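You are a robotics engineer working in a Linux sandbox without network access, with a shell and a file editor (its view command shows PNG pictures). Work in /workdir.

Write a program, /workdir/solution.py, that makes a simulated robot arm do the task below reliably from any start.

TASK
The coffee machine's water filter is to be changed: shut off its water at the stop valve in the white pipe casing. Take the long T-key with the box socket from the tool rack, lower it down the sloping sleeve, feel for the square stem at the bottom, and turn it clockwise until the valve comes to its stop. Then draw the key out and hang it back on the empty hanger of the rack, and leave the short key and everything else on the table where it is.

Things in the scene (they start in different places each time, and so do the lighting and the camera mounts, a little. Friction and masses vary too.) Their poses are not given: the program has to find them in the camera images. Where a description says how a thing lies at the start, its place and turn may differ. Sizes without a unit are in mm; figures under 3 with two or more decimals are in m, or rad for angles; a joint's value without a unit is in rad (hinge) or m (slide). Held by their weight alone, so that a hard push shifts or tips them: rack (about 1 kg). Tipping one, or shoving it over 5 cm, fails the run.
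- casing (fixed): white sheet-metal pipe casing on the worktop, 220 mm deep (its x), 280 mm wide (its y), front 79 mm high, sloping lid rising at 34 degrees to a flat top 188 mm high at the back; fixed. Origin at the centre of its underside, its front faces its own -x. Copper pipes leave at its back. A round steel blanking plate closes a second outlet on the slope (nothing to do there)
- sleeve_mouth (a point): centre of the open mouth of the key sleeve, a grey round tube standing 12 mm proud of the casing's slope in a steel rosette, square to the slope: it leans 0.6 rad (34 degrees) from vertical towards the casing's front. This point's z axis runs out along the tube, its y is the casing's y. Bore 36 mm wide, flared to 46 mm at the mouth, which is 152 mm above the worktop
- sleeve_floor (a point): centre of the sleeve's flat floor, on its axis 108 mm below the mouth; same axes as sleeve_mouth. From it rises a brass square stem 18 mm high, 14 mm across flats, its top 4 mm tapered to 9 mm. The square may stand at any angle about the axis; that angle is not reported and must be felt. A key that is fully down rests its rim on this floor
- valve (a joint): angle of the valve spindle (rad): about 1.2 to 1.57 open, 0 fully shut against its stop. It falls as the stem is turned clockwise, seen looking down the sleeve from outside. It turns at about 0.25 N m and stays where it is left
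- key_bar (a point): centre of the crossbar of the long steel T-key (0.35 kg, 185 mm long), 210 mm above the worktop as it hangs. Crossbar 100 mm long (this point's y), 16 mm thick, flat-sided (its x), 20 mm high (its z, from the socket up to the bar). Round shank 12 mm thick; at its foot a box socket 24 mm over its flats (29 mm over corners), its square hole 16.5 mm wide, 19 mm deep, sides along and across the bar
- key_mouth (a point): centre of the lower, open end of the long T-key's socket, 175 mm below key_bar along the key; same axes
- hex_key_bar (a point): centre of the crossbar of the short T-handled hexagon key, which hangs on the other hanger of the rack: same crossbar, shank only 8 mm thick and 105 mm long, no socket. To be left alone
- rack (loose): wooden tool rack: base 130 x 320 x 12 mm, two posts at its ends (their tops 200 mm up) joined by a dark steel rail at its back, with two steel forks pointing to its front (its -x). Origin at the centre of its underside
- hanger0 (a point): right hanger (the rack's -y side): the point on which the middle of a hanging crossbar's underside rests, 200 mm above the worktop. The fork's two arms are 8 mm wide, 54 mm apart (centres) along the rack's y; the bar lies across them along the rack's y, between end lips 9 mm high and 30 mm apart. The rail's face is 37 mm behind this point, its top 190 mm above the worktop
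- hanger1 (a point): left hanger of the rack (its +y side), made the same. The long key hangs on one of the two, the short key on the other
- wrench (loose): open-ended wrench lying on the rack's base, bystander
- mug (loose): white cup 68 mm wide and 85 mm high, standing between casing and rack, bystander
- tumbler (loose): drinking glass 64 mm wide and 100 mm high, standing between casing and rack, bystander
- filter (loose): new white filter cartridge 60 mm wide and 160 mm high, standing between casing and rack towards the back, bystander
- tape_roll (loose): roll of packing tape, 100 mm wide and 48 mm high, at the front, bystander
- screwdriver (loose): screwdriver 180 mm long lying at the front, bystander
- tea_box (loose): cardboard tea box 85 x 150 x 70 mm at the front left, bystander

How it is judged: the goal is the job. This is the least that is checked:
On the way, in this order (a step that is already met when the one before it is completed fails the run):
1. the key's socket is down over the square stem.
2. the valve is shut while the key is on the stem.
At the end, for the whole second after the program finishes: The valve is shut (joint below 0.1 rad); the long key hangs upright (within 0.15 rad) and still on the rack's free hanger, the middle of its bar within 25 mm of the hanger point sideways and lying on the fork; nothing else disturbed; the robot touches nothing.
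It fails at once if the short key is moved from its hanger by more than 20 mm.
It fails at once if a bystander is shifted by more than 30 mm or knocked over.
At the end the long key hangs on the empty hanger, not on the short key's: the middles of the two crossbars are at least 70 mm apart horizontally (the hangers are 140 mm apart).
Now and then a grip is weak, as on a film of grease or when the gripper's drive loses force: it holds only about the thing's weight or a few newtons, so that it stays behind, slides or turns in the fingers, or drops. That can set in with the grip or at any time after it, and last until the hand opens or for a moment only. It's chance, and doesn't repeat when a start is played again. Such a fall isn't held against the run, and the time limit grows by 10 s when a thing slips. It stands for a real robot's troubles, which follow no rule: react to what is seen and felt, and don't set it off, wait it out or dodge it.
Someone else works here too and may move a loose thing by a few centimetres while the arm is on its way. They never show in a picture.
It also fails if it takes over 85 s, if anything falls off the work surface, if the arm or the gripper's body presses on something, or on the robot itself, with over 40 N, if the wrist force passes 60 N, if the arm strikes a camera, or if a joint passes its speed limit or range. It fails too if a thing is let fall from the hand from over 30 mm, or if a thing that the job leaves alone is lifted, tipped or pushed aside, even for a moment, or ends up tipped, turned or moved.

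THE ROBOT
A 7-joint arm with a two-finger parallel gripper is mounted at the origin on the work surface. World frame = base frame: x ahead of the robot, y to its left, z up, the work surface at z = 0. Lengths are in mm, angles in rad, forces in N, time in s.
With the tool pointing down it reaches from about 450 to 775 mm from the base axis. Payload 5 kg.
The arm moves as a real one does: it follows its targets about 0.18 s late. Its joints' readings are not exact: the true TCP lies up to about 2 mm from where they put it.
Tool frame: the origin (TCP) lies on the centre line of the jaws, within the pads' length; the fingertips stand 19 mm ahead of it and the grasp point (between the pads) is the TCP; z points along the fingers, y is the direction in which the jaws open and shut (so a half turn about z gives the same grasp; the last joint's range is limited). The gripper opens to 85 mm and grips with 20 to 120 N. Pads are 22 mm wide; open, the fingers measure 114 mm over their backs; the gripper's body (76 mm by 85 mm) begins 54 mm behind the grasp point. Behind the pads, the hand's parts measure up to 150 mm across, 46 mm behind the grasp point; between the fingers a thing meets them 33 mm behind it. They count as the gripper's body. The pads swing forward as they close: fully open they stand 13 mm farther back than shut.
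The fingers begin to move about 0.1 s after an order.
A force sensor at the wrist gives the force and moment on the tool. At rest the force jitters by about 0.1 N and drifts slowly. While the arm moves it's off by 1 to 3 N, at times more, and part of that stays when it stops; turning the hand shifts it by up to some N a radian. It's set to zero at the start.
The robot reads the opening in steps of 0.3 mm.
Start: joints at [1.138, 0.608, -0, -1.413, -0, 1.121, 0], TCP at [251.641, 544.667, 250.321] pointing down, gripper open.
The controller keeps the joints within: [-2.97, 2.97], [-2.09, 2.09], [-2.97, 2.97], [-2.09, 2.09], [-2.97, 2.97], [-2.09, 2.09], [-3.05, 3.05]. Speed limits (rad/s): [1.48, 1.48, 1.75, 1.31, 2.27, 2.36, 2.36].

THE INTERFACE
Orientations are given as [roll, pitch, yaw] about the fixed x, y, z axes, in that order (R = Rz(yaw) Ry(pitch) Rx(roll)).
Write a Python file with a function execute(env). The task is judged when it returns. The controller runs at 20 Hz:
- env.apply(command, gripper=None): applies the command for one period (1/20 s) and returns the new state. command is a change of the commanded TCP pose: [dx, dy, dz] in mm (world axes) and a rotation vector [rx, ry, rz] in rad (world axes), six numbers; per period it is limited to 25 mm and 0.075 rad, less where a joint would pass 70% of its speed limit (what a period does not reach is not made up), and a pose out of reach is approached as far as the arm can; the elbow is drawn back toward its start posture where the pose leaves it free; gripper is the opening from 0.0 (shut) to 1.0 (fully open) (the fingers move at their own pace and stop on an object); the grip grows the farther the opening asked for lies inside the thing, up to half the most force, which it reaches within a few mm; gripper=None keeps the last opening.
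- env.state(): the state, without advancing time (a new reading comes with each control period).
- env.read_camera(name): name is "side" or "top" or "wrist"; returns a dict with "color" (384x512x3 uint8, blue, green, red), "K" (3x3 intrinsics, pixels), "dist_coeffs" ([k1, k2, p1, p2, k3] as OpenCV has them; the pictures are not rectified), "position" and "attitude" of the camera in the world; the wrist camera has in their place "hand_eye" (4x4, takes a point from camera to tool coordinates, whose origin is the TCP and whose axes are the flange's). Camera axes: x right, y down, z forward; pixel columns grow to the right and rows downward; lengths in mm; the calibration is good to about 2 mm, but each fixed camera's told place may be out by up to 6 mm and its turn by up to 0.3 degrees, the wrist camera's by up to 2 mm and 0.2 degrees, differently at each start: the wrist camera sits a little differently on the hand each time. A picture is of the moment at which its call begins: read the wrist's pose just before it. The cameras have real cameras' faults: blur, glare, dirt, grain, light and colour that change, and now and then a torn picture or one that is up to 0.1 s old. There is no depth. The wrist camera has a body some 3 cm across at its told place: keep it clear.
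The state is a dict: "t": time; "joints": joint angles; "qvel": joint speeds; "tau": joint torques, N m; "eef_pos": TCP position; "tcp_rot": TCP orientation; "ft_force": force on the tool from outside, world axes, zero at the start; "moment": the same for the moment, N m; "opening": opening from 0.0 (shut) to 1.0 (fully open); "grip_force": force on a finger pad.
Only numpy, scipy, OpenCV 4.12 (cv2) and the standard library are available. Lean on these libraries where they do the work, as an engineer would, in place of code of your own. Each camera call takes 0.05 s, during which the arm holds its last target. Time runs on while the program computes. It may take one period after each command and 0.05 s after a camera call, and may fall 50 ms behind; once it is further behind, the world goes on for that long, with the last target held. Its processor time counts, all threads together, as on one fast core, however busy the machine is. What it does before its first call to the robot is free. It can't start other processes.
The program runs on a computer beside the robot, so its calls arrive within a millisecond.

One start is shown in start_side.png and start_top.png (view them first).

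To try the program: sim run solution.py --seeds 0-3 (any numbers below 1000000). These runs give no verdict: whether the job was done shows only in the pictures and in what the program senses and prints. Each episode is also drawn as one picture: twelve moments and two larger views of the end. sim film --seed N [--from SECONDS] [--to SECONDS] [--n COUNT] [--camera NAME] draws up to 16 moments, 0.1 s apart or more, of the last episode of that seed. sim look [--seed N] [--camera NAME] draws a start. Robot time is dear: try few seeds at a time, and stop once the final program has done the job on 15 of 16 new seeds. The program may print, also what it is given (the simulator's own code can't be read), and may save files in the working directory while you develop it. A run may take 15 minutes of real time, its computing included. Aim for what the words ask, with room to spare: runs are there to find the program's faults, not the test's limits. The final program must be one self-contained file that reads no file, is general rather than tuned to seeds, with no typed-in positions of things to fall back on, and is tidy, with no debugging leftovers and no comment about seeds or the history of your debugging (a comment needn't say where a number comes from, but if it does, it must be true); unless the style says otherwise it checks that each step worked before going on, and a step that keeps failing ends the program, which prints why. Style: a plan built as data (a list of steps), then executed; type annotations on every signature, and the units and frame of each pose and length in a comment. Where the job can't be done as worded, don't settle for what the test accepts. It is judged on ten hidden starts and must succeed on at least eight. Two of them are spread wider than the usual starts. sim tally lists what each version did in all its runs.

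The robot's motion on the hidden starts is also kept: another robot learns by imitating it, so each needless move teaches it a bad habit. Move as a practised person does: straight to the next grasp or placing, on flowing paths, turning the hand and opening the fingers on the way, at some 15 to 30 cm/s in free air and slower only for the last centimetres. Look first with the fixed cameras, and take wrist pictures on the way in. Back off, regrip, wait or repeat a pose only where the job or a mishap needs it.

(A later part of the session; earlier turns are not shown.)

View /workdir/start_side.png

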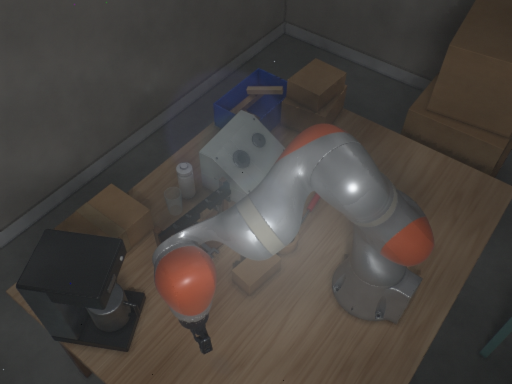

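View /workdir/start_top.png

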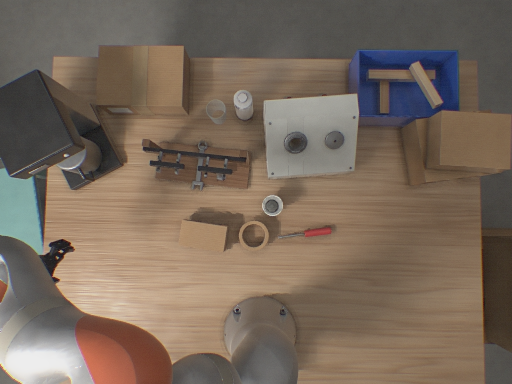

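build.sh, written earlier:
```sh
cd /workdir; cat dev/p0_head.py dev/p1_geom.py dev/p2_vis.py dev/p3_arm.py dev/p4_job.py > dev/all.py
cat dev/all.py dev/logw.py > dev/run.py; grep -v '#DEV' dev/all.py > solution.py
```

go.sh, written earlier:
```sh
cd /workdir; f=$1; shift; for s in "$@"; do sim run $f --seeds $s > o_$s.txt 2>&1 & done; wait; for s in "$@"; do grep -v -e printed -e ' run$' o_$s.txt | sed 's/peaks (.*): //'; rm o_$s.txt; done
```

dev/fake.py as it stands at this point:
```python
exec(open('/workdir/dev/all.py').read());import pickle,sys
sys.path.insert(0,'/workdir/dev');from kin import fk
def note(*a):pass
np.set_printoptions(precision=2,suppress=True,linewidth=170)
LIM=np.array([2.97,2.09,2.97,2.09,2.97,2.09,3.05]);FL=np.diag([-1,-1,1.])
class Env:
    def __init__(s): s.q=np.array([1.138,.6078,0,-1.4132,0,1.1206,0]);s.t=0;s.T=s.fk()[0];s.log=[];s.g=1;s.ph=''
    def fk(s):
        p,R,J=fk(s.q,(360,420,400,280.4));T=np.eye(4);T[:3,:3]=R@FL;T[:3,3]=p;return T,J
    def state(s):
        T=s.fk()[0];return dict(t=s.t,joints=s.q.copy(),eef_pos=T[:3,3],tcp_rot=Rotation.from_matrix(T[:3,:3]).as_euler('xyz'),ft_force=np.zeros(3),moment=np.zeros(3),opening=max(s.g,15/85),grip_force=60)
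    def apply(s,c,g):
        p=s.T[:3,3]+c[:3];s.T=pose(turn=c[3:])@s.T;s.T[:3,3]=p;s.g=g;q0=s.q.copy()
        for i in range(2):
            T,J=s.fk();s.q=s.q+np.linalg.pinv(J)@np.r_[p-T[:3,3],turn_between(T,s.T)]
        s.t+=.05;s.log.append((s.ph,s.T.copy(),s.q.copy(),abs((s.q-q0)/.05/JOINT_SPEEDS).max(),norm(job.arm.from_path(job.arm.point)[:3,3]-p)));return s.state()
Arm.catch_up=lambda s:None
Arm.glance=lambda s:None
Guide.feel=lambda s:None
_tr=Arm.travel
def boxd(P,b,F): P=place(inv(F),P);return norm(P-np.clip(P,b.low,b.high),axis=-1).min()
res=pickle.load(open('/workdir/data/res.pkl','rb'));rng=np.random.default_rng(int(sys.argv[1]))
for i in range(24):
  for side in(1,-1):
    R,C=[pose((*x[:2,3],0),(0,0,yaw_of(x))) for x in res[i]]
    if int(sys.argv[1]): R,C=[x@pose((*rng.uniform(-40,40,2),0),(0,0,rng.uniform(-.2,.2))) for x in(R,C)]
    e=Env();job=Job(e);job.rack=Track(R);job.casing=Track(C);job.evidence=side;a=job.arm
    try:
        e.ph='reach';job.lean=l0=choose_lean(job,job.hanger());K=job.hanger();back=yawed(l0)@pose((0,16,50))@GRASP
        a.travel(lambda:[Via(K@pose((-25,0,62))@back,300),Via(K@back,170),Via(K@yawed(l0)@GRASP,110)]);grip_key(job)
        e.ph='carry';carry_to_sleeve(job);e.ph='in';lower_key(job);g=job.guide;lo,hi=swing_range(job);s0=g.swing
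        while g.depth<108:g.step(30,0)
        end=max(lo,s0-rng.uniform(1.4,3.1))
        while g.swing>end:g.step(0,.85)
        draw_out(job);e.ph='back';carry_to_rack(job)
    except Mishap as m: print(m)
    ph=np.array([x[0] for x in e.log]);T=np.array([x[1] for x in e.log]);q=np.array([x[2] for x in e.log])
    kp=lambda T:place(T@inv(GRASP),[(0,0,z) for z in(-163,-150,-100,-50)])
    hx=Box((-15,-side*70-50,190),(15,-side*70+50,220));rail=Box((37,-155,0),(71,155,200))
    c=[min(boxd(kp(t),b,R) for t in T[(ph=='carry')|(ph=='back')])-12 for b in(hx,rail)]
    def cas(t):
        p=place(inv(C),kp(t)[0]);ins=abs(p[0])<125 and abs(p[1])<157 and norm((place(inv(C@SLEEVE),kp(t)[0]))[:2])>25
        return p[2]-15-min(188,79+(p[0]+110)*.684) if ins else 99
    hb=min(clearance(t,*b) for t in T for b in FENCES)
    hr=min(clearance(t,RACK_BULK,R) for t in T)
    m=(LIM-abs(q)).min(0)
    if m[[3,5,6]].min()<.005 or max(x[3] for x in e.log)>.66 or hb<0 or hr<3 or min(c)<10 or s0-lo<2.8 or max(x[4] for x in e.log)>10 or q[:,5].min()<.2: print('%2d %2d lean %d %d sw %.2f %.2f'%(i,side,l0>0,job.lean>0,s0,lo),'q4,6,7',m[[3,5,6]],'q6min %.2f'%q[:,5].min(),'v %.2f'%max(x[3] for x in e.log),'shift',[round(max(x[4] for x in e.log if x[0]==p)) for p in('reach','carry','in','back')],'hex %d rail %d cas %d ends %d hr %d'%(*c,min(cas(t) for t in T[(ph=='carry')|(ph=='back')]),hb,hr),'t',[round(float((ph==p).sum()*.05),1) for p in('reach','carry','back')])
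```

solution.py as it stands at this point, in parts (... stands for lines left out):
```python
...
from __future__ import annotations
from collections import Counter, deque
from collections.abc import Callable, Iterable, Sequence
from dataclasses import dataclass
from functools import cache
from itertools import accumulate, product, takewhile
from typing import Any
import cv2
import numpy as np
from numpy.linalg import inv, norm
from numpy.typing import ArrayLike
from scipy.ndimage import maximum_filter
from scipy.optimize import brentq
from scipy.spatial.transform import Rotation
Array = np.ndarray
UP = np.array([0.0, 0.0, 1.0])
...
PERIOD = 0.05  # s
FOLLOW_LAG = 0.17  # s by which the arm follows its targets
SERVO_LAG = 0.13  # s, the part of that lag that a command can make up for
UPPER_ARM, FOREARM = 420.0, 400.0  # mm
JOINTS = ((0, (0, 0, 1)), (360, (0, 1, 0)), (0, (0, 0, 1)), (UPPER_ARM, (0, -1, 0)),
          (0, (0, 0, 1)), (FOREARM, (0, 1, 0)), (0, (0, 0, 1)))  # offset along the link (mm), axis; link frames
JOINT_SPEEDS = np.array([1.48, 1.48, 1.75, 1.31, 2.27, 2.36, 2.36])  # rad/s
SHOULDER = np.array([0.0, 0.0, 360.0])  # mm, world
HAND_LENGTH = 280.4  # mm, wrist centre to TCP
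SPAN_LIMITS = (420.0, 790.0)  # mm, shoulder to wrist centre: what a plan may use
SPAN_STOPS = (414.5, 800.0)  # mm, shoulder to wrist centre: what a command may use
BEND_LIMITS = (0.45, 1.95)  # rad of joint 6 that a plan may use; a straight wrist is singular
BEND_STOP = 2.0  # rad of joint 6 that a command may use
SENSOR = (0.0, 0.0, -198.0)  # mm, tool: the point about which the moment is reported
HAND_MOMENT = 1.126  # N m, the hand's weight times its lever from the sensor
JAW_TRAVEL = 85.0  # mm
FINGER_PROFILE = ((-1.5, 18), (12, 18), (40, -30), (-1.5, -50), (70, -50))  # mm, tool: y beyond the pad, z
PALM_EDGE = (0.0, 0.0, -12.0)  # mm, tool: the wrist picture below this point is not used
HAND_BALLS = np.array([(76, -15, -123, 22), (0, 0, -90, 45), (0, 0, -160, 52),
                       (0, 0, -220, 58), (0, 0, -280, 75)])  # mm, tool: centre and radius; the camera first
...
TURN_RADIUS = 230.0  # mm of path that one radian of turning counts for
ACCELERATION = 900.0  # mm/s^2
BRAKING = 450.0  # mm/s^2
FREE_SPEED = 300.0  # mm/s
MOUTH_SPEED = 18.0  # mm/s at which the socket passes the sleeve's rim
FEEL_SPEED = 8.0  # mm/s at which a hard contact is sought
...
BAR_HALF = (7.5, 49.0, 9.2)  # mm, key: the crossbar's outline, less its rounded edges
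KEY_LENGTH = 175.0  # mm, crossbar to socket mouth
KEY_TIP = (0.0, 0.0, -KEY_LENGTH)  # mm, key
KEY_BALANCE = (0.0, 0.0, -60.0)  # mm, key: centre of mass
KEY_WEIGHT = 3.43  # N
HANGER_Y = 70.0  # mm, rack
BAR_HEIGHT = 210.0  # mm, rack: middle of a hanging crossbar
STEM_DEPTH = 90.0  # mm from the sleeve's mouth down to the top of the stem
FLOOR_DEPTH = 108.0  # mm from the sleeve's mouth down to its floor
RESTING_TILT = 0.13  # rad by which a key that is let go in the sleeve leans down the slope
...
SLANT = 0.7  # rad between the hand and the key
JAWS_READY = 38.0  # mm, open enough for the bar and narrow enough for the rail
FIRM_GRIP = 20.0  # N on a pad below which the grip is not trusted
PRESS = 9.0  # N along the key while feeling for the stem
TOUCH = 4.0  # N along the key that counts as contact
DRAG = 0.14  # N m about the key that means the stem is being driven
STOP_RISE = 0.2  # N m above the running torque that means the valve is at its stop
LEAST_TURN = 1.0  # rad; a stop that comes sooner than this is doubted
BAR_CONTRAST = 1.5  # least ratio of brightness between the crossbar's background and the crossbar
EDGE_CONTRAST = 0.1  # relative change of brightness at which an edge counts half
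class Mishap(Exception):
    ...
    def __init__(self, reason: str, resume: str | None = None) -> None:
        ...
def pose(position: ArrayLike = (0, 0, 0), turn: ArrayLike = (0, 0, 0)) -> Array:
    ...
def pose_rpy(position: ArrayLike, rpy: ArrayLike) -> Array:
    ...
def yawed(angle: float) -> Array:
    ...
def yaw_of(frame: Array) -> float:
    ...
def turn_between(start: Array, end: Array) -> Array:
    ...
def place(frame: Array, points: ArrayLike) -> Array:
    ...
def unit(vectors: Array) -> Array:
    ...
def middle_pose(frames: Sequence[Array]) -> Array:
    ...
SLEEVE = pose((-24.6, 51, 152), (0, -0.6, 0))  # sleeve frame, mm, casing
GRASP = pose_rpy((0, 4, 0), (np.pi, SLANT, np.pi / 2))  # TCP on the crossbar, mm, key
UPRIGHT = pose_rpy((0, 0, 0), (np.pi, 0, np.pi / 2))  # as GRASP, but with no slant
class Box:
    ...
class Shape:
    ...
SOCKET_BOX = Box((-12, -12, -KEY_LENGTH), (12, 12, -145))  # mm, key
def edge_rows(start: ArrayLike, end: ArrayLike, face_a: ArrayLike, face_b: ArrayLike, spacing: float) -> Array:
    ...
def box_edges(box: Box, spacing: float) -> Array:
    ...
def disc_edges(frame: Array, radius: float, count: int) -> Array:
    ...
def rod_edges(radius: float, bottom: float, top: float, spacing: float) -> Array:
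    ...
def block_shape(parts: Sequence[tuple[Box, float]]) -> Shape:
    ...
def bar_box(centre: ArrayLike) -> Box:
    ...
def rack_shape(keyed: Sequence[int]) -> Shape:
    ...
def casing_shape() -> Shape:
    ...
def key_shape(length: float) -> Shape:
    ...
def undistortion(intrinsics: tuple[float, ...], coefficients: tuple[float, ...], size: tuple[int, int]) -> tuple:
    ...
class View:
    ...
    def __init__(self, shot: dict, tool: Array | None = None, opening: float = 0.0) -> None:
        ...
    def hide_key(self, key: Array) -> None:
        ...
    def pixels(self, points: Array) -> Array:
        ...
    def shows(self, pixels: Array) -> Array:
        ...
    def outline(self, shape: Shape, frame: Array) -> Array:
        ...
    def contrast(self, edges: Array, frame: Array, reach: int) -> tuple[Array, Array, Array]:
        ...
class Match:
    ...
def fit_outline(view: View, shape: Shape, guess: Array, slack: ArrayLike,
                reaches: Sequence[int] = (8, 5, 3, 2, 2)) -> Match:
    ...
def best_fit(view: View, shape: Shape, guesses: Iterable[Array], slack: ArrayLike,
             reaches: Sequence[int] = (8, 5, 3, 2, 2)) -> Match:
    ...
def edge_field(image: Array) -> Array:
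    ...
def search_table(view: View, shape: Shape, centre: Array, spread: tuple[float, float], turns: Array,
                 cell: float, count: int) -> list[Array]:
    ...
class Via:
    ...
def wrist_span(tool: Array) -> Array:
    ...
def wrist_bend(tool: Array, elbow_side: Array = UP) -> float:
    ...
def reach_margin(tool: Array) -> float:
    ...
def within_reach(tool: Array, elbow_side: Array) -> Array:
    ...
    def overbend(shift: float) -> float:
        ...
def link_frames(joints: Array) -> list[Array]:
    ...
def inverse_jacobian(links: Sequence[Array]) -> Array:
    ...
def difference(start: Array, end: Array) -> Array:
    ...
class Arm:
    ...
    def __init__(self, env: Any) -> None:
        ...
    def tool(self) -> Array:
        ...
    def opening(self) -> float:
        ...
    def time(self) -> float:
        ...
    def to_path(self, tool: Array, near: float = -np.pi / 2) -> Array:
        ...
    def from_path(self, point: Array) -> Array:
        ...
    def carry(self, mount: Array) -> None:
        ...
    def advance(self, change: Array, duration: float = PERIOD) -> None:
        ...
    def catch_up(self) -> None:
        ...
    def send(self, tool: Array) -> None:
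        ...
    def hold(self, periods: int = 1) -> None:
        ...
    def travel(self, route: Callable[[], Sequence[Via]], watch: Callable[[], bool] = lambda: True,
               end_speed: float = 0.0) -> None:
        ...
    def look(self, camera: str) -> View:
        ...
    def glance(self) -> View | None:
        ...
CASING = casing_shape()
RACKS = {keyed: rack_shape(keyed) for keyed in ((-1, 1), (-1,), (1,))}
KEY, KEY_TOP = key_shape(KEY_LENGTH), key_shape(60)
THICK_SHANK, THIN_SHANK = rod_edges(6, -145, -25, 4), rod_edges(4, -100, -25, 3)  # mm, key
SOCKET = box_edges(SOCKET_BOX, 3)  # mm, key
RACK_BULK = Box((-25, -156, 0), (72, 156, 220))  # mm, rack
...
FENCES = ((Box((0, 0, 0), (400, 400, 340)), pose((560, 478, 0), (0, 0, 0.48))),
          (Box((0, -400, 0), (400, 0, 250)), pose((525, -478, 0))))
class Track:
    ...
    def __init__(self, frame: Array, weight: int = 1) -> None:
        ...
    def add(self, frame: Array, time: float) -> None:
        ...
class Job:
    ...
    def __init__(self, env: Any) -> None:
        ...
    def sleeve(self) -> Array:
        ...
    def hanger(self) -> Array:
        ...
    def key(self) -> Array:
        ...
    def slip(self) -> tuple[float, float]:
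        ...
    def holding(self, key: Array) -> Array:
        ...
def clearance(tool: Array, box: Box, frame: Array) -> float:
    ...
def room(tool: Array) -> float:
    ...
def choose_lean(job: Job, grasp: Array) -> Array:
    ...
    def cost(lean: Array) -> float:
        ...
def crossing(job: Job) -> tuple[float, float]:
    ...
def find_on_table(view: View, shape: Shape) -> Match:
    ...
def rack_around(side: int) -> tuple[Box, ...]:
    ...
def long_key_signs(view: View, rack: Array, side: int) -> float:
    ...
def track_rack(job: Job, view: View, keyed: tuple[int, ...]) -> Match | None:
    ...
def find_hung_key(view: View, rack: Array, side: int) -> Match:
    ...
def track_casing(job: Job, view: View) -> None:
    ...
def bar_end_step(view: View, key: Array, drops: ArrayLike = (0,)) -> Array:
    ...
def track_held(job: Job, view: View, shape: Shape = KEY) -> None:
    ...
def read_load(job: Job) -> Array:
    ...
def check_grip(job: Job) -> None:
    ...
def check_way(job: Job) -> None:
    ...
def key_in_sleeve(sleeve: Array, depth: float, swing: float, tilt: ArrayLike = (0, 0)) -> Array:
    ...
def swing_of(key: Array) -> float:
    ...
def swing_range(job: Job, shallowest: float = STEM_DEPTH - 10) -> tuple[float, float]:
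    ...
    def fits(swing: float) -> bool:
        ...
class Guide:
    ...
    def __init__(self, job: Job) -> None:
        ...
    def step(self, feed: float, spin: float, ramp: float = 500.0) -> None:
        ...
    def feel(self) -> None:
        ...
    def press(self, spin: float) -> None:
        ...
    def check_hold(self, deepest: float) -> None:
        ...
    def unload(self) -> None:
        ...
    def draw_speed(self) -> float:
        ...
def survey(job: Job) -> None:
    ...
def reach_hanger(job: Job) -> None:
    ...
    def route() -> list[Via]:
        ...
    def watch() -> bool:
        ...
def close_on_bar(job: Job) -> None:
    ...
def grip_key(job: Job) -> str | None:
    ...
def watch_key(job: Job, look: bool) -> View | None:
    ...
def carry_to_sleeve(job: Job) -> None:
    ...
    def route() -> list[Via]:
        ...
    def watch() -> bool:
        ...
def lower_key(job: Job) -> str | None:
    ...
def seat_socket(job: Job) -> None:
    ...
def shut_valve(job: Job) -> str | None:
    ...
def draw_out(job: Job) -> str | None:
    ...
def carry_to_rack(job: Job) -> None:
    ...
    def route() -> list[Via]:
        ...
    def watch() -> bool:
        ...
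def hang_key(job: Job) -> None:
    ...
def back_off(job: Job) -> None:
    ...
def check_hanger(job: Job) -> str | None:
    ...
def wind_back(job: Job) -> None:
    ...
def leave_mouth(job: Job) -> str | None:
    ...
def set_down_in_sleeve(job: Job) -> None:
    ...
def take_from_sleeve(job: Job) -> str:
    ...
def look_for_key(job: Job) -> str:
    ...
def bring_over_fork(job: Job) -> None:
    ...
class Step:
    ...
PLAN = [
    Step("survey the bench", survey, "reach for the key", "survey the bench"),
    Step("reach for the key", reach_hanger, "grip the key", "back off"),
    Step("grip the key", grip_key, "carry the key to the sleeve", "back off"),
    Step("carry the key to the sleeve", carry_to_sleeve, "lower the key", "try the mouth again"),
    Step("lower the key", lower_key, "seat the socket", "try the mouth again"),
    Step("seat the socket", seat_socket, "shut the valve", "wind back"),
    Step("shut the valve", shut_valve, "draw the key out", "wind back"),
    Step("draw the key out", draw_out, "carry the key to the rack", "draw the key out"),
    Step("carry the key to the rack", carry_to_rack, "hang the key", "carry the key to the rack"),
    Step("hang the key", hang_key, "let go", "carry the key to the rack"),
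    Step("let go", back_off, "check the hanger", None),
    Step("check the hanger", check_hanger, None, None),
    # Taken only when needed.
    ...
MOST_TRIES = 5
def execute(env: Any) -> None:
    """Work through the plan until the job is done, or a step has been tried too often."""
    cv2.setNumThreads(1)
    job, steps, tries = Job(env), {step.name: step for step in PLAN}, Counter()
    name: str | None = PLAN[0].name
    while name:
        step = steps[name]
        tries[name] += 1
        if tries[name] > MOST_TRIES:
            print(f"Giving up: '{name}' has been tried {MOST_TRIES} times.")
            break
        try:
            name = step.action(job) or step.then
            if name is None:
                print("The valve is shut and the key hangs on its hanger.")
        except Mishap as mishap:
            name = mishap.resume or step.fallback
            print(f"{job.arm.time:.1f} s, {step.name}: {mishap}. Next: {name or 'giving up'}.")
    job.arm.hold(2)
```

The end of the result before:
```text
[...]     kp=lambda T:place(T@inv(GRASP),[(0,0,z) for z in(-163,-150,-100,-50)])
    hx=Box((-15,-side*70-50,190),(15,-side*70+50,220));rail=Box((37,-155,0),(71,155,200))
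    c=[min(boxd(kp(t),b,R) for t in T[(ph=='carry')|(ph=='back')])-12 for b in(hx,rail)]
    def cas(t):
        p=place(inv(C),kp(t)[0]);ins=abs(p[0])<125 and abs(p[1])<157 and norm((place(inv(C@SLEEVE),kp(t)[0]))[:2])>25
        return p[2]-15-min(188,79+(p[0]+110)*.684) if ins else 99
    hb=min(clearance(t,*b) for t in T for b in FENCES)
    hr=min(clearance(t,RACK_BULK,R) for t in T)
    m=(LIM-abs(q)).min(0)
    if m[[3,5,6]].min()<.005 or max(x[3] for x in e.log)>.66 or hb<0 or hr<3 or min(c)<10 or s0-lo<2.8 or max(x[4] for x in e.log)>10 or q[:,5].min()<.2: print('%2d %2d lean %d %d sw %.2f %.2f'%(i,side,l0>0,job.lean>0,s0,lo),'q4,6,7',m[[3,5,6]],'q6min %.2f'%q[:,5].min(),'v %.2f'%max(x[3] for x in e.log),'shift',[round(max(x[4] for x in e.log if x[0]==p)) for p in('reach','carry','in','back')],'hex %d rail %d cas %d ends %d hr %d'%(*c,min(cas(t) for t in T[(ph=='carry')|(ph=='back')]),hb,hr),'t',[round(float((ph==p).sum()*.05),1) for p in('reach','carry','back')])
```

```bash
cd /workdir && python3 - <<'E'
exec(open('dev/ed.py').read()); R=F('fake.py')
R("job.evidence=side","job.side=job.evidence=side")
R("job.lean=l0=choose_lean(job,job.hanger());K=job.hanger();back=yawed(l0)@pose((0,16,50))@GRASP","l0=choose_lean(job,GRASP);K=job.hanger;back=l0@pose((0,16,50))@GRASP;job.held.seen=job.rack.seen=job.casing.seen=999")
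R("Via(K@yawed(l0)@GRASP,110)]);grip_key(job)","Via(K@l0@GRASP,110)]);grip_key(job);job.held.seen=999")
R("(i,side,l0>0,job.lean>0,s0,lo)","(i,side,l0[0,0]<0,0,s0,lo)")
R("or s0-lo<2.8","or s0-lo<2.1");R("rng.uniform(-40,40,2)","rng.uniform(-50,50,2)");R("uniform(-.2,.2)","uniform(-.25,.25)")
E
for k in 1 2 3; do python3 dev/fake.py $k > o_$k.txt 2>&1 & done; wait; cat o_[123].txt | cut -c1-190
```

```text
 2  1 lean 1 0 sw 1.09 -1.80 q4,6,7 [0.01 0.41 0.92] q6min 0.28 v 0.58 shift [0, 0, 0, 34] hex 21 rail 24 cas 99 ends 132 hr 13 t [4.4, 4.8, 3.6]
 3  1 lean 0 0 sw 1.54 -1.01 q4,6,7 [0.04 0.07 1.28] q6min 0.43 v 0.59 shift [0, 0, 0, 58] hex 78 rail 25 cas 90 ends 24 hr 14 t [4.4, 3.6, 3.7]
 3 -1 lean 0 0 sw 1.15 -0.72 q4,6,7 [0.12 0.14 1.05] q6min 0.44 v 0.58 shift [0, 0, 0, 0] hex 20 rail 25 cas 38 ends 17 hr 13 t [4.7, 4.4, 4.6]
 7  1 lean 0 0 sw 0.58 -1.22 q4,6,7 [0.04 0.38 1.79] q6min 0.40 v 0.60 shift [0, 0, 0, 0] hex 74 rail 25 cas 79 ends 6 hr 13 t [4.2, 3.4, 3.4]
11  1 lean 1 0 sw 1.41 -1.58 q4,6,7 [0.01 0.45 1.16] q6min 0.39 v 0.48 shift [0, 0, 0, 41] hex 20 rail 25 cas 99 ends 139 hr 13 t [3.8, 4.5, 3.9]
12 -1 lean 0 0 sw 1.54 -1.58 q4,6,7 [0.09 0.08 1.4 ] q6min 0.67 v 0.59 shift [0, 0, 0, 28] hex 17 rail 25 cas 99 ends 36 hr 13 t [4.5, 3.7, 3.8]
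18  1 lean 0 0 sw 1.16 -0.94 q4,6,7 [0.17 0.31 1.92] q6min 0.65 v 0.45 shift [0, 0, 0, 0] hex 75 rail 25 cas 56 ends 11 hr 14 t [4.2, 3.1, 3.2]
19 -1 lean 0 0 sw 0.90 -0.94 q4,6,7 [0.2  0.2  1.75] q6min 0.64 v 0.56 shift [0, 0, 0, 0] hex 49 rail 25 cas 48 ends 8 hr 13 t [4.5, 3.7, 3.8]
20 -1 lean 0 0 sw 1.54 -1.08 q4,6,7 [0.01 0.07 1.37] q6min 0.43 v 0.59 shift [0, 0, 3, 54] hex 17 rail 25 cas 99 ends 16 hr 13 t [4.5, 3.7, 4.0]
21 -1 lean 0 0 sw 1.34 -1.80 q4,6,7 [0.07 0.09 2.41] q6min 0.41 v 0.59 shift [0, 19, 0, 80] hex 77 rail 25 cas 99 ends 65 hr 13 t [3.0, 3.4, 3.6]
22  1 lean 0 0 sw 0.77 -1.30 q4,6,7 [0.06 0.08 1.47] q6min 0.35 v 0.60 shift [0, 0, 0, 0] hex 77 rail 25 cas 99 ends 0 hr 14 t [4.4, 4.0, 3.9]
 2  1 lean 0 0 sw 1.47 -1.80 q4,6,7 [0.06 0.08 2.43] q6min 0.38 v 0.60 shift [0, 85, 0, 130] hex 23 rail 25 cas 99 ends 49 hr 13 t [2.9, 3.8, 3.8]
 3  1 lean 0 0 sw 1.28 -0.72 q4,6,7 [ 0.12 -0.05  1.39] q6min 0.57 v 3.45 shift [0, 0, 0, 52] hex 78 rail 25 cas 43 ends 11 hr 14 t [4.3, 3.9, 8.3]
 7  1 lean 0 0 sw 0.77 -0.94 q4,6,7 [0.08 0.33 1.8 ] q6min 0.50 v 0.48 shift [0, 0, 0, 0] hex 76 rail 25 cas 62 ends 5 hr 13 t [4.2, 3.5, 3.5]
 7 -1 lean 0 0 sw 0.58 -0.86 q4,6,7 [0.27 0.33 1.57] q6min 0.55 v 0.43 shift [0, 0, 0, 0] hex 47 rail 25 cas 45 ends 10 hr 13 t [4.8, 4.1, 4.4]
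 9  1 lean 0 0 sw 0.45 -1.80 q4,6,7 [0.01 0.09 1.39] q6min 0.46 v 0.60 shift [0, 0, 0, 45] hex 77 rail 25 cas 99 ends 9 hr 14 t [4.4, 4.0, 3.9]
13  1 lean 0 0 sw 0.64 -1.44 q4,6,7 [0.01 0.32 1.8 ] q6min 0.41 v 0.59 shift [0, 0, 0, 0] hex 77 rail 25 cas 71 ends 7 hr 13 t [4.1, 3.2, 3.3]
17  1 lean 0 0 sw 1.50 -1.80 q4,6,7 [0.08 0.1  2.22] q6min 0.31 v 0.57 shift [0, 0, 0, 22] hex 18 rail 25 cas 99 ends 58 hr 13 t [3.1, 3.5, 3.5]
19 -1 lean 0 0 sw 0.90 -0.86 q4,6,7 [0.12 0.06 1.51] q6min 0.47 v 0.58 shift [0, 0, 0, 0] hex 33 rail 25 cas 33 ends 5 hr 13 t [4.6, 3.9, 4.0]
21  1 lean 1 0 sw 1.41 -1.80 q4,6,7 [0.07 0.37 0.62] q6min 0.14 v 0.58 shift [0, 0, 0, 0] hex 24 rail 25 cas 99 ends 143 hr 13 t [4.5, 5.0, 3.8]
21 -1 lean 0 0 sw 1.54 -1.80 q4,6,7 [0.2  0.09 2.44] q6min 0.70 v 0.59 shift [0, 24, 0, 110] hex 77 rail 25 cas 99 ends 44 hr 13 t [3.0, 3.2, 3.7]
22 -1 lean 0 0 sw 0.52 -1.80 q4,6,7 [0.03 0.08 1.44] q6min 0.55 v 0.58 shift [0, 0, 0, 13] hex 26 rail 25 cas 99 ends 7 hr 13 t [4.5, 4.0, 4.0]
 7  1 lean 0 0 sw 0.71 -1.01 q4,6,7 [0.13 0.31 1.74] q6min 0.63 v 0.52 shift [0, 0, 0, 0] hex 77 rail 25 cas 67 ends 2 hr 13 t [4.4, 3.6, 3.6]
 8  1 lean 0 0 sw 0.77 -1.80 q4,6,7 [0.01 0.18 1.51] q6min 0.64 v 0.56 shift [0, 0, 0, 22] hex 19 rail 25 cas 99 ends 32 hr 13 t [2.9, 3.7, 3.5]
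12  1 lean 0 0 sw 1.35 -1.08 q4,6,7 [0.13 0.37 1.87] q6min 0.42 v 0.53 shift [0, 0, 0, 0] hex 75 rail 25 cas 99 ends 0 hr 14 t [3.8, 3.2, 3.1]
12 -1 lean 0 0 sw 1.54 -1.22 q4,6,7 [0.12 0.07 1.38] q6min 0.57 v 0.59 shift [0, 0, 0, 54] hex 18 rail 25 cas 99 ends 0 hr 13 t [4.4, 3.9, 4.0]
19  1 lean 0 0 sw 0.65 -1.37 q4,6,7 [0.04 0.33 1.7 ] q6min 0.38 v 0.59 shift [0, 0, 0, 0] hex 76 rail 25 cas 77 ends 5 hr 13 t [4.2, 3.4, 3.4]
20 -1 lean 0 0 sw 0.96 -1.15 q4,6,7 [0.05 0.05 1.4 ] q6min 0.54 v 0.58 shift [0, 0, 0, 46] hex 20 rail 25 cas 99 ends 12 hr 13 t [4.6, 4.2, 4.1]
22 -1 lean 0 0 sw 0.65 -1.01 q4,6,7 [0.12 0.33 0.92] q6min 0.40 v 0.57 shift [0, 0, 0, 0] hex 22 rail 25 cas 84 ends -2 hr 13 t [4.9, 4.5, 5.0]
```

```bash
cd /workdir && python3 - <<'E'
exec(open('dev/ed.py').read()); R=F('p4_job.py')
R('''print("The valve is shut and the key hangs on its hanger.")''','''print(f"The valve came to its stop after {job.turned:.2f} rad, and the key hangs on its hanger.")''')
E
sh dev/build.sh; md5sum solution.py; sh dev/go.sh solution.py 100 101 102 103
```

```text
40331d8be06aa41dde9c4f2f72476a54  solution.py
seed 100: ran (24.17 s, 0.28 s of it while the program computed)
  {'wrist_N': 19.62, 'joint_speed': 0.42}
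    The valve came to its stop after 1.39 rad, and the key hangs on its hanger.
seed 100 drawn, picture: /workdir/pics/film_81_100.png
seed 101: ran (24.27 s, 0.28 s of it while the program computed)
  {'wrist_N': 28.68, 'joint_speed': 0.47}
    The valve came to its stop after 1.20 rad, and the key hangs on its hanger.
seed 101 drawn, picture: /workdir/pics/film_82_101.png
seed 102: ran (22.93 s, 0.28 s of it while the program computed)
  {'wrist_N': 24.48, 'joint_speed': 0.46}
    The valve came to its stop after 1.39 rad, and the key hangs on its hanger.
seed 102 drawn, picture: /workdir/pics/film_84_102.png
seed 103: ran (25.47 s, 0.28 s of it while the program computed)
  {'wrist_N': 23.44, 'joint_speed': 0.37}
    The valve came to its stop after 1.67 rad, and the key hangs on its hanger.
seed 103 drawn, picture: /workdir/pics/film_83_103.png
```

View /workdir/pics/film_83_103.png

```bash
cd /workdir && sh dev/go.sh solution.py 104 105 106 107
```

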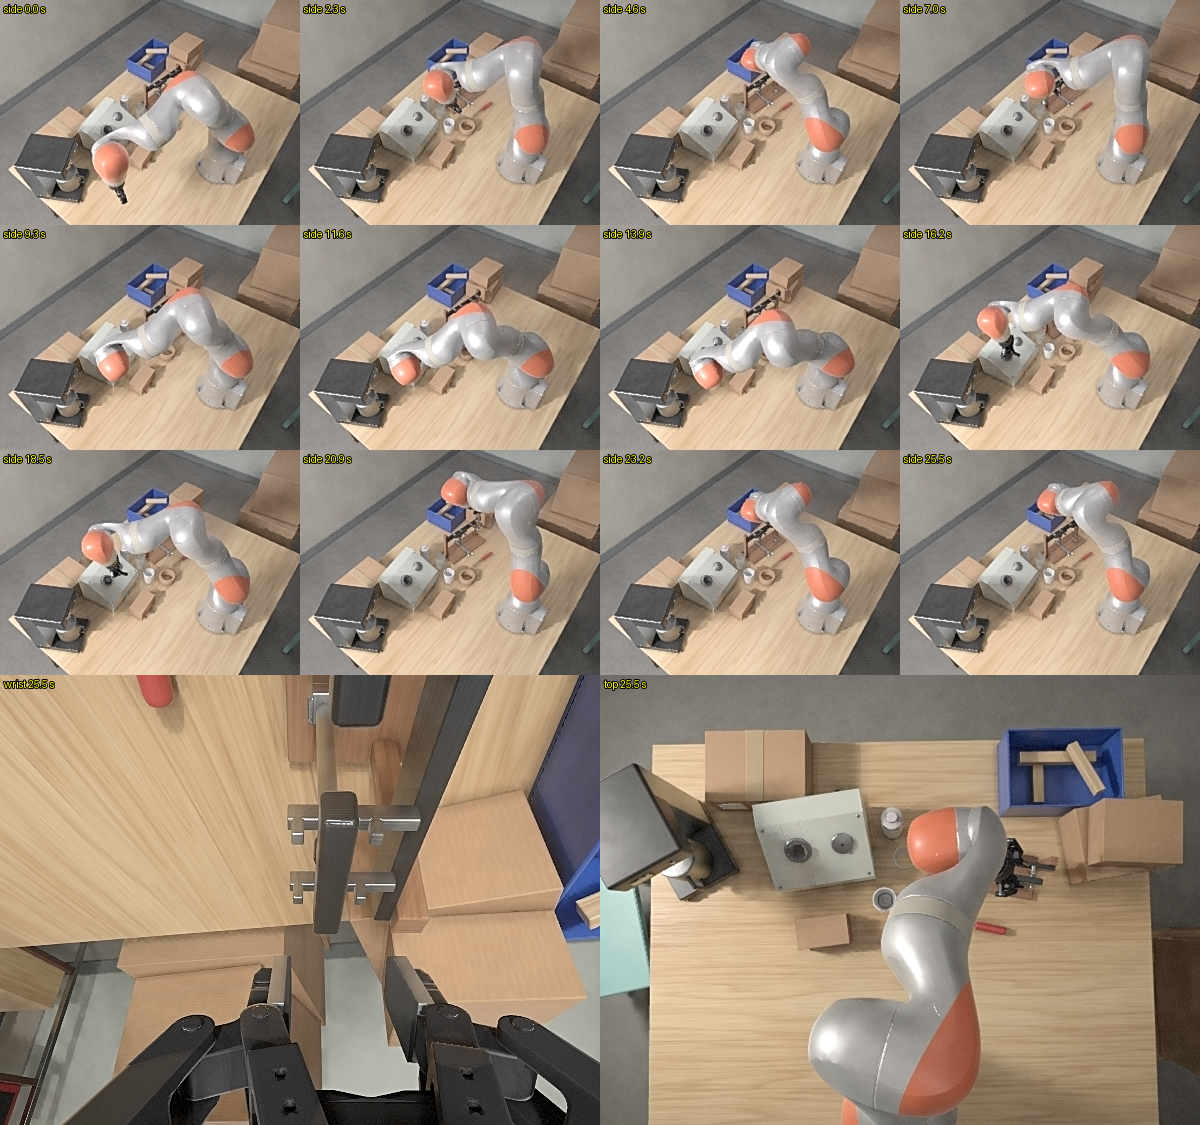

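```text
seed 104: ran (23.47 s, 0.28 s of it while the program computed)
  {'wrist_N': 22.53, 'joint_speed': 0.52}
    The valve came to its stop after 1.37 rad, and the key hangs on its hanger.
seed 104 drawn, picture: /workdir/pics/film_87_104.png
seed 105: ran (23.94 s, 0.24 s of it while the program computed)
  {'wrist_N': 24.68, 'joint_speed': 0.52}
    The valve came to its stop after 1.37 rad, and the key hangs on its hanger.
seed 105 drawn, picture: /workdir/pics/film_85_105.png
seed 106: ran (23.65 s, 0.25 s of it while the program computed)
  {'wrist_N': 14.44, 'joint_speed': 0.41}
    The valve came to its stop after 1.27 rad, and the key hangs on its hanger.
seed 106 drawn, picture: /workdir/pics/film_88_106.png
seed 107: ran (24.21 s, 0.26 s of it while the program computed)
  {'wrist_N': 24.2, 'joint_speed': 0.45}
    The valve came to its stop after 1.39 rad, and the key hangs on its hanger.
seed 107 drawn, picture: /workdir/pics/film_86_107.png
```

```bash
cd /workdir && sh dev/go.sh dev/run.py 101 > o_l.txt & cd /workdir; sh dev/go.sh solution.py 108 109 110 111; wait; cat o_l.txt; python3 dev/show.py $(grep LOG o_l.txt | awk '{print $2}') 7 20 | grep step
```

View /workdir/z.png

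```text
seed 108: ran (25.36 s, 0.26 s of it while the program computed)
  {'wrist_N': 24.25, 'joint_speed': 0.49}
    1.8 s, reach for the key: the long key is on the other hanger. Next: reach for the key.
    The valve came to its stop after 1.47 rad, and the key hangs on its hanger.
seed 108 drawn, picture: /workdir/pics/film_89_108.png
seed 109: ran (30.31 s, 0.26 s of it while the program computed)
  {'wrist_N': 12.52, 'joint_speed': 0.57}
    4.3 s, reach for the key: the long key is on the other hanger. Next: reach for the key.
    The valve came to its stop after 1.39 rad, and the key hangs on its hanger.
seed 109 drawn, picture: /workdir/pics/film_91_109.png
seed 110: ran (25.07 s, 0.28 s of it while the program computed)
  {'wrist_N': 20.91, 'joint_speed': 0.46}
    The valve came to its stop after 1.71 rad, and the key hangs on its hanger.
seed 110 drawn, picture: /workdir/pics/film_92_110.png
seed 111: ran (31.72 s, 0.27 s of it while the program computed)
  {'wrist_N': 23.13, 'joint_speed': 0.42}
    The valve came to its stop after 1.37 rad, and the key hangs on its hanger.
seed 111 drawn, picture: /workdir/pics/film_90_111.png
seed 101: ran (24.5 s, 0.25 s of it while the program computed)
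  {'wrist_N': 29.11, 'joint_speed': 0.47}
    turned 1.22 -0.8 -0.79 107.6
    rest 209.16935471702283
    end 0.85 156 [-0.1  0.3]
    The valve came to its stop after 1.22 rad, and the key hangs on its hanger.
    LOG 90_12745
seed 101 drawn, picture: /workdir/pics/film_93_101.png
 7.35 p19 step lower the key 
 9.40 p19 step seat the socket 
14.70 p19 step shut the valve 
16.75 p19 step draw the key out 
18.20 p22 step carry the key to the rack
```

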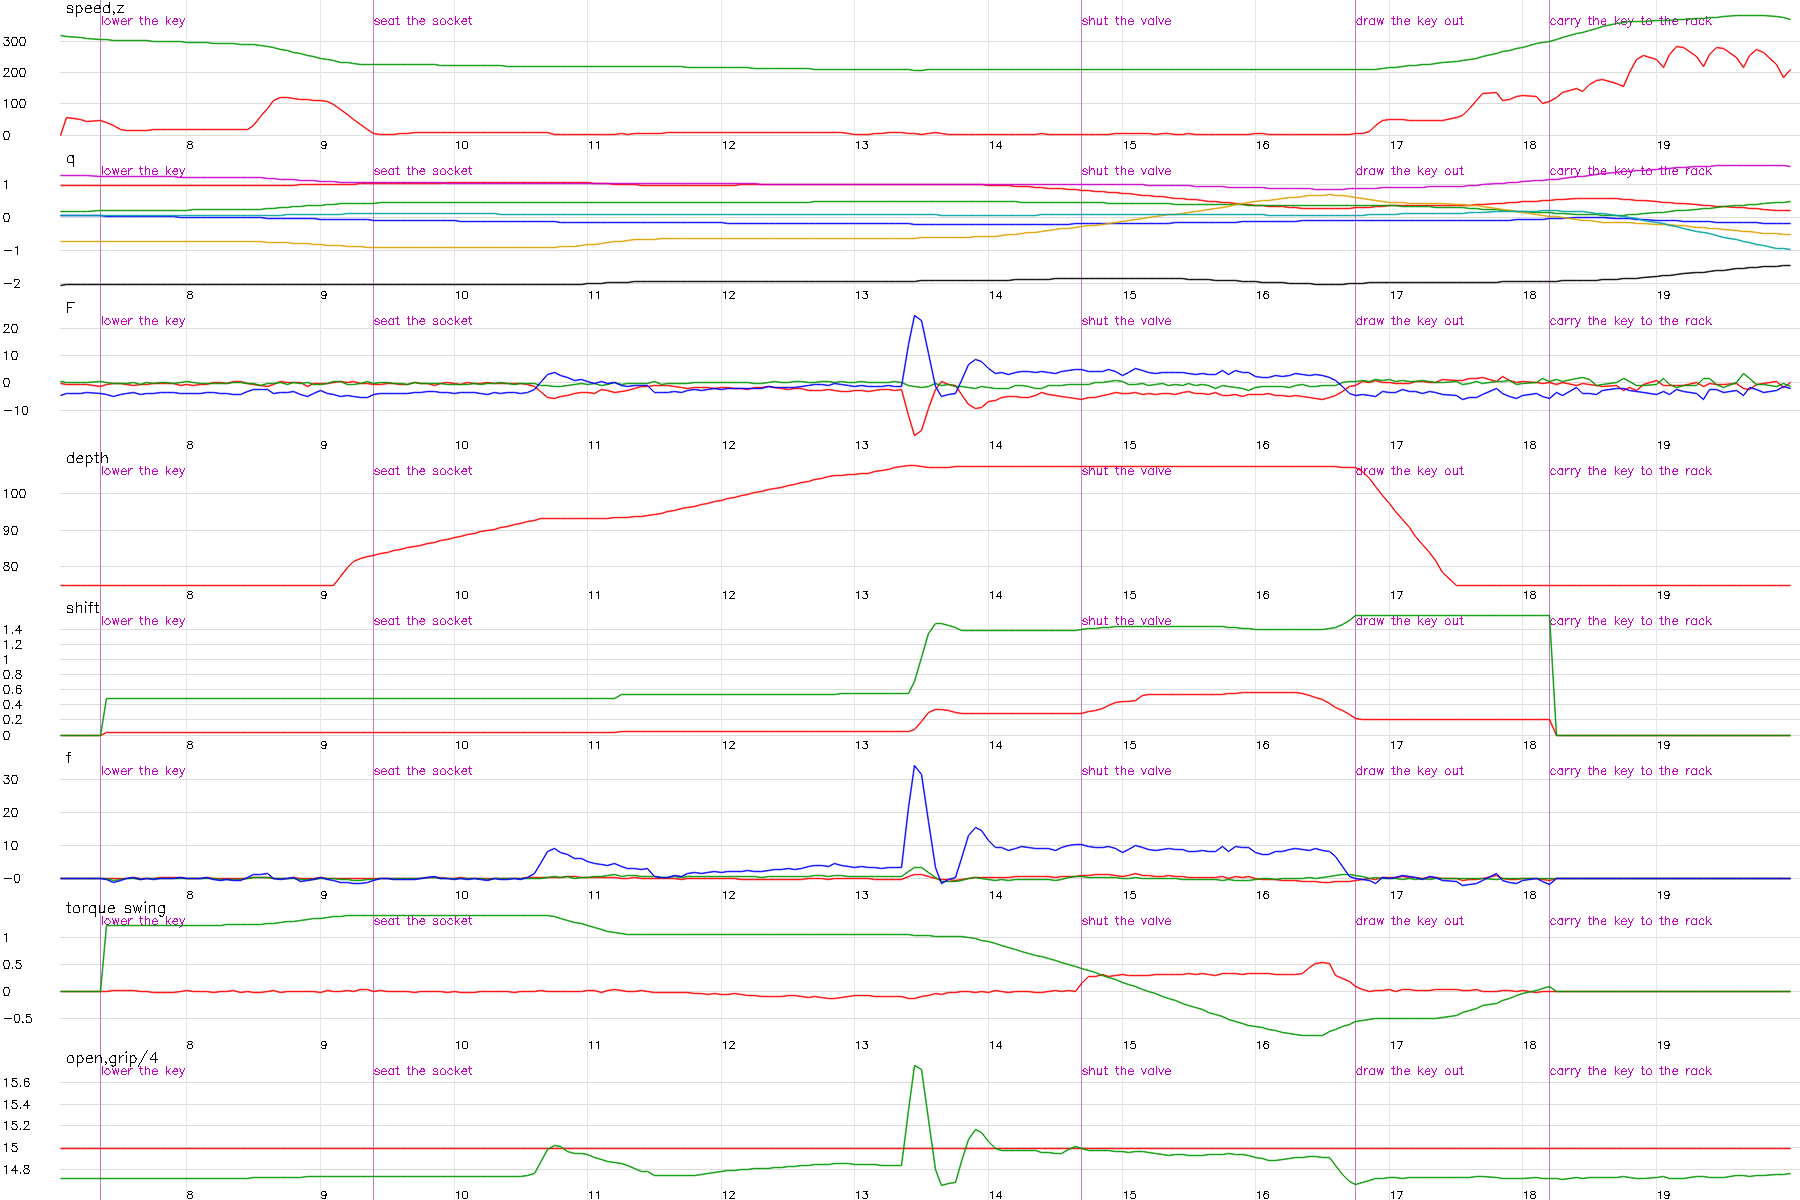

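```bash
cd /workdir && cat dev/cap0.py; sh dev/go.sh dev/run.py 109 > o_l.txt; cat o_l.txt; python3 dev/show.py $(grep LOG o_l.txt | awk '{print $2}') 0 8 | cut -c1-200;python3 dev/show.py $(grep LOG o_l.txt | awk '{print $2}') | grep step;  python3 dev/show.py $(grep LOG o_l.txt | awk '{print $2}') 0 7 >/dev/null
```

View /workdir/w.png

```text
import pickle, time
def execute(env):
    d={n:env.read_camera(n) for n in("top","side")}
    pickle.dump(d,open('/workdir/data/start_%d.pkl'%time.time_ns(),'wb'))
seed 109: ran (30.34 s, 0.24 s of it while the program computed)
  {'wrist_N': 13.58, 'joint_speed': 0.6}
    4.1 s, reach for the key: the long key is on the other hanger. Next: reach for the key.
    turned 1.37 -1.46 -1.44 107.1
    rest 209.66571805284175
    end 0.66 156 [-0.9  0.8]
    The valve came to its stop after 1.37 rad, and the key hangs on its hanger.
    LOG 289_12890
seed 109 drawn, picture: /workdir/pics/film_94_109.png

 0.00 p-1 step survey the bench 
 0.00 p0 top 0.77/311 [ 438.4 -203.8    0.1] 0.218 | 0.84/129 [595.2 220.5  -0.1] -0.069 | sock -1 0.00/0 | 0.00/0 | 0.63/31 | sock 1 0.00/0 | 0.00/0 | 0.84/23 | 
 0.00 p0 step reach for the key 
 2.29 p1 rack 0.00/0 [ 438.4 -203.8    0.1] 0.218 | 
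 2.59 p2 rack 0.00/0 [ 438.4 -203.8    0.1] 0.218 | 
 2.89 p3 rack 0.00/0 [ 438.4 -203.8    0.1] 0.218 | 
 3.19 p4 rack 0.66/19 [ 437.5 -201.3   -0. ] 0.217 | 
 3.49 p5 rack 0.62/80 [ 436.7 -198.     0.2] 0.214 | sock -1 0.00/0 | 0.00/0 | 0.00/0 | sock 1 0.00/0 | 0.00/0 | 0.00/0 | ev 0.11 
 3.69 p6 rack 0.50/130 [ 434.7 -197.9   -0.7] 0.179 | sock -1 0.00/0 | 0.00/0 | 0.00/0 | sock 1 0.00/7 | 0.00/1 | 0.00/0 | ev 0.11 
 3.84 p7 rack 0.70/140 [ 436.5 -197.8   -0.1] 0.205 | sock -1 0.00/0 | 0.00/0 | 0.00/0 | sock 1 0.60/36 | 0.93/17 | 0.38/19 | ev 0.11 
 3.99 p8 rack 0.75/148 [ 436.6 -197.6   -0.2] 0.204 | sock -1 0.00/0 | 0.00/0 | 0.00/0 | sock 1 0.60/37 | 0.94/25 | 0.59/19 | ev -0.14 
 4.14 p9 rack 0.71/149 [ 436.4 -197.5   -0.1] 0.203 | sock -1 0.00/0 | 0.00/0 | 0.00/0 | sock 1 0.58/38 | 0.95/28 | 0.72/20 | ev -0.22 
 4.14 p9 step reach for the key 
 4.29 p10 rack 0.72/142 [ 436.2 -197.4   -0.1] 0.200 | sock -1 0.00/0 | 0.00/0 | 0.00/0 | sock 1 0.48/38 | 0.95/29 | 0.69/22 | ev -0.42 
 4.44 p11 rack 0.69/142 [ 436.6 -197.9    0.3] 0.202 | sock -1 0.00/0 | 0.00/0 | 0.00/0 | sock 1 0.59/37 | 0.95/31 | 0.56/28 | ev -0.57 
 4.74 p12 rack 0.68/187 [ 436.9 -197.2   -0.1] 0.202 | sock -1 0.00/0 | 0.00/0 | 0.00/0 | sock 1 0.62/14 | 0.89/18 | 0.00/6 | ev -0.57 
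 4.94 p13 rack 0.72/204 [ 437.4 -197.8    0. ] 0.203 | sock -1 0.00/0 | 0.00/0 | 0.00/0 | sock 1 0.00/10 | 0.86/12 | 0.00/0 | ev -0.57 
 5.09 p14 rack 0.70/219 [ 437.8 -197.2   -0.2] 0.202 | sock -1 0.00/8 | 0.00/6 | 0.00/0 | sock 1 0.00/8 | 0.00/8 | 0.00/0 | ev -0.57 
 5.24 p15 rack 0.73/216 [ 438.2 -197.    -0.2] 0.202 | sock -1 0.93/38 | 0.27/18 | 0.75/18 | sock 1 0.00/4 | 0.00/4 | 0.00/0 | ev -0.57 
 5.39 p16 rack 0.68/216 [ 438.6 -196.7   -0.4] 0.200 | sock -1 0.85/43 | 0.38/26 | 0.69/34 | sock 1 0.00/0 | 0.00/0 | 0.00/8 | ev -1.31 
 5.54 p17 rack 0.65/183 [ 439.  -196.5   -0.4] 0.196 | sock -1 0.79/46 | 0.17/31 | 0.71/52 | sock 1 0.91/14 | 0.00/0 | 0.12/14 | ev -2.22 
 5.69 p18 rack 0.66/162 [ 438.4 -196.9   -0.3] 0.202 | sock -1 0.82/49 | 0.37/34 | 0.72/52 | sock 1 0.69/17 | 0.00/5 | 0.20/26 | ev -3.01 
 5.99 p18 step grip the key 
 6.39 p18 step carry the key to the sleeve 
 6.79 p19 held r-2.2 0.78/115 [ 1.7 -0.2  0.7] -0.000 | casing 0.00/0 [574.1 273.1 152. ] -0.069 | 
 7.09 p20 held r-1.7 0.66/116 [ 0.7 -0.1 -0.1] 0.000 | casing 0.63/58 [579.4 273.  151.8] -0.070 | 
 7.39 p21 held r-3.3 0.68/116 [ 0.5 -0.4  0.3] 0.000 | casing 0.70/141 [579.2 275.3 150.8] -0.071 | 
 7.69 p22 held r-3.0 0.75/116 [ 0.3 -0.8 -0.1] 0.000 | casing 0.75/134 [578.3 275.9 151.7] -0.072 | 
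 7.99 p23 held r-2.6 0.74/116 [-0.  -0.4  0. ] 0.000 | casing 0.65/110 [578.1 274.  151.9] -0.073 | 
 0.00 p-1 step survey the bench 
 0.00 p0 step reach for the key 
 4.14 p9 step reach for the key 
 5.99 p18 step grip the key 
 6.39 p18 step carry the key to the sleeve 
11.34 p37 step lower the key 
13.39 p37 step seat the socket 
19.14 p37 step shut the valve 
21.54 p37 step draw the key out 
23.14 p44 step carry the key to the rack 
27.19 p59 step hang the key 
27.89 p59 step let go 
28.89 p59 step check the hanger
```

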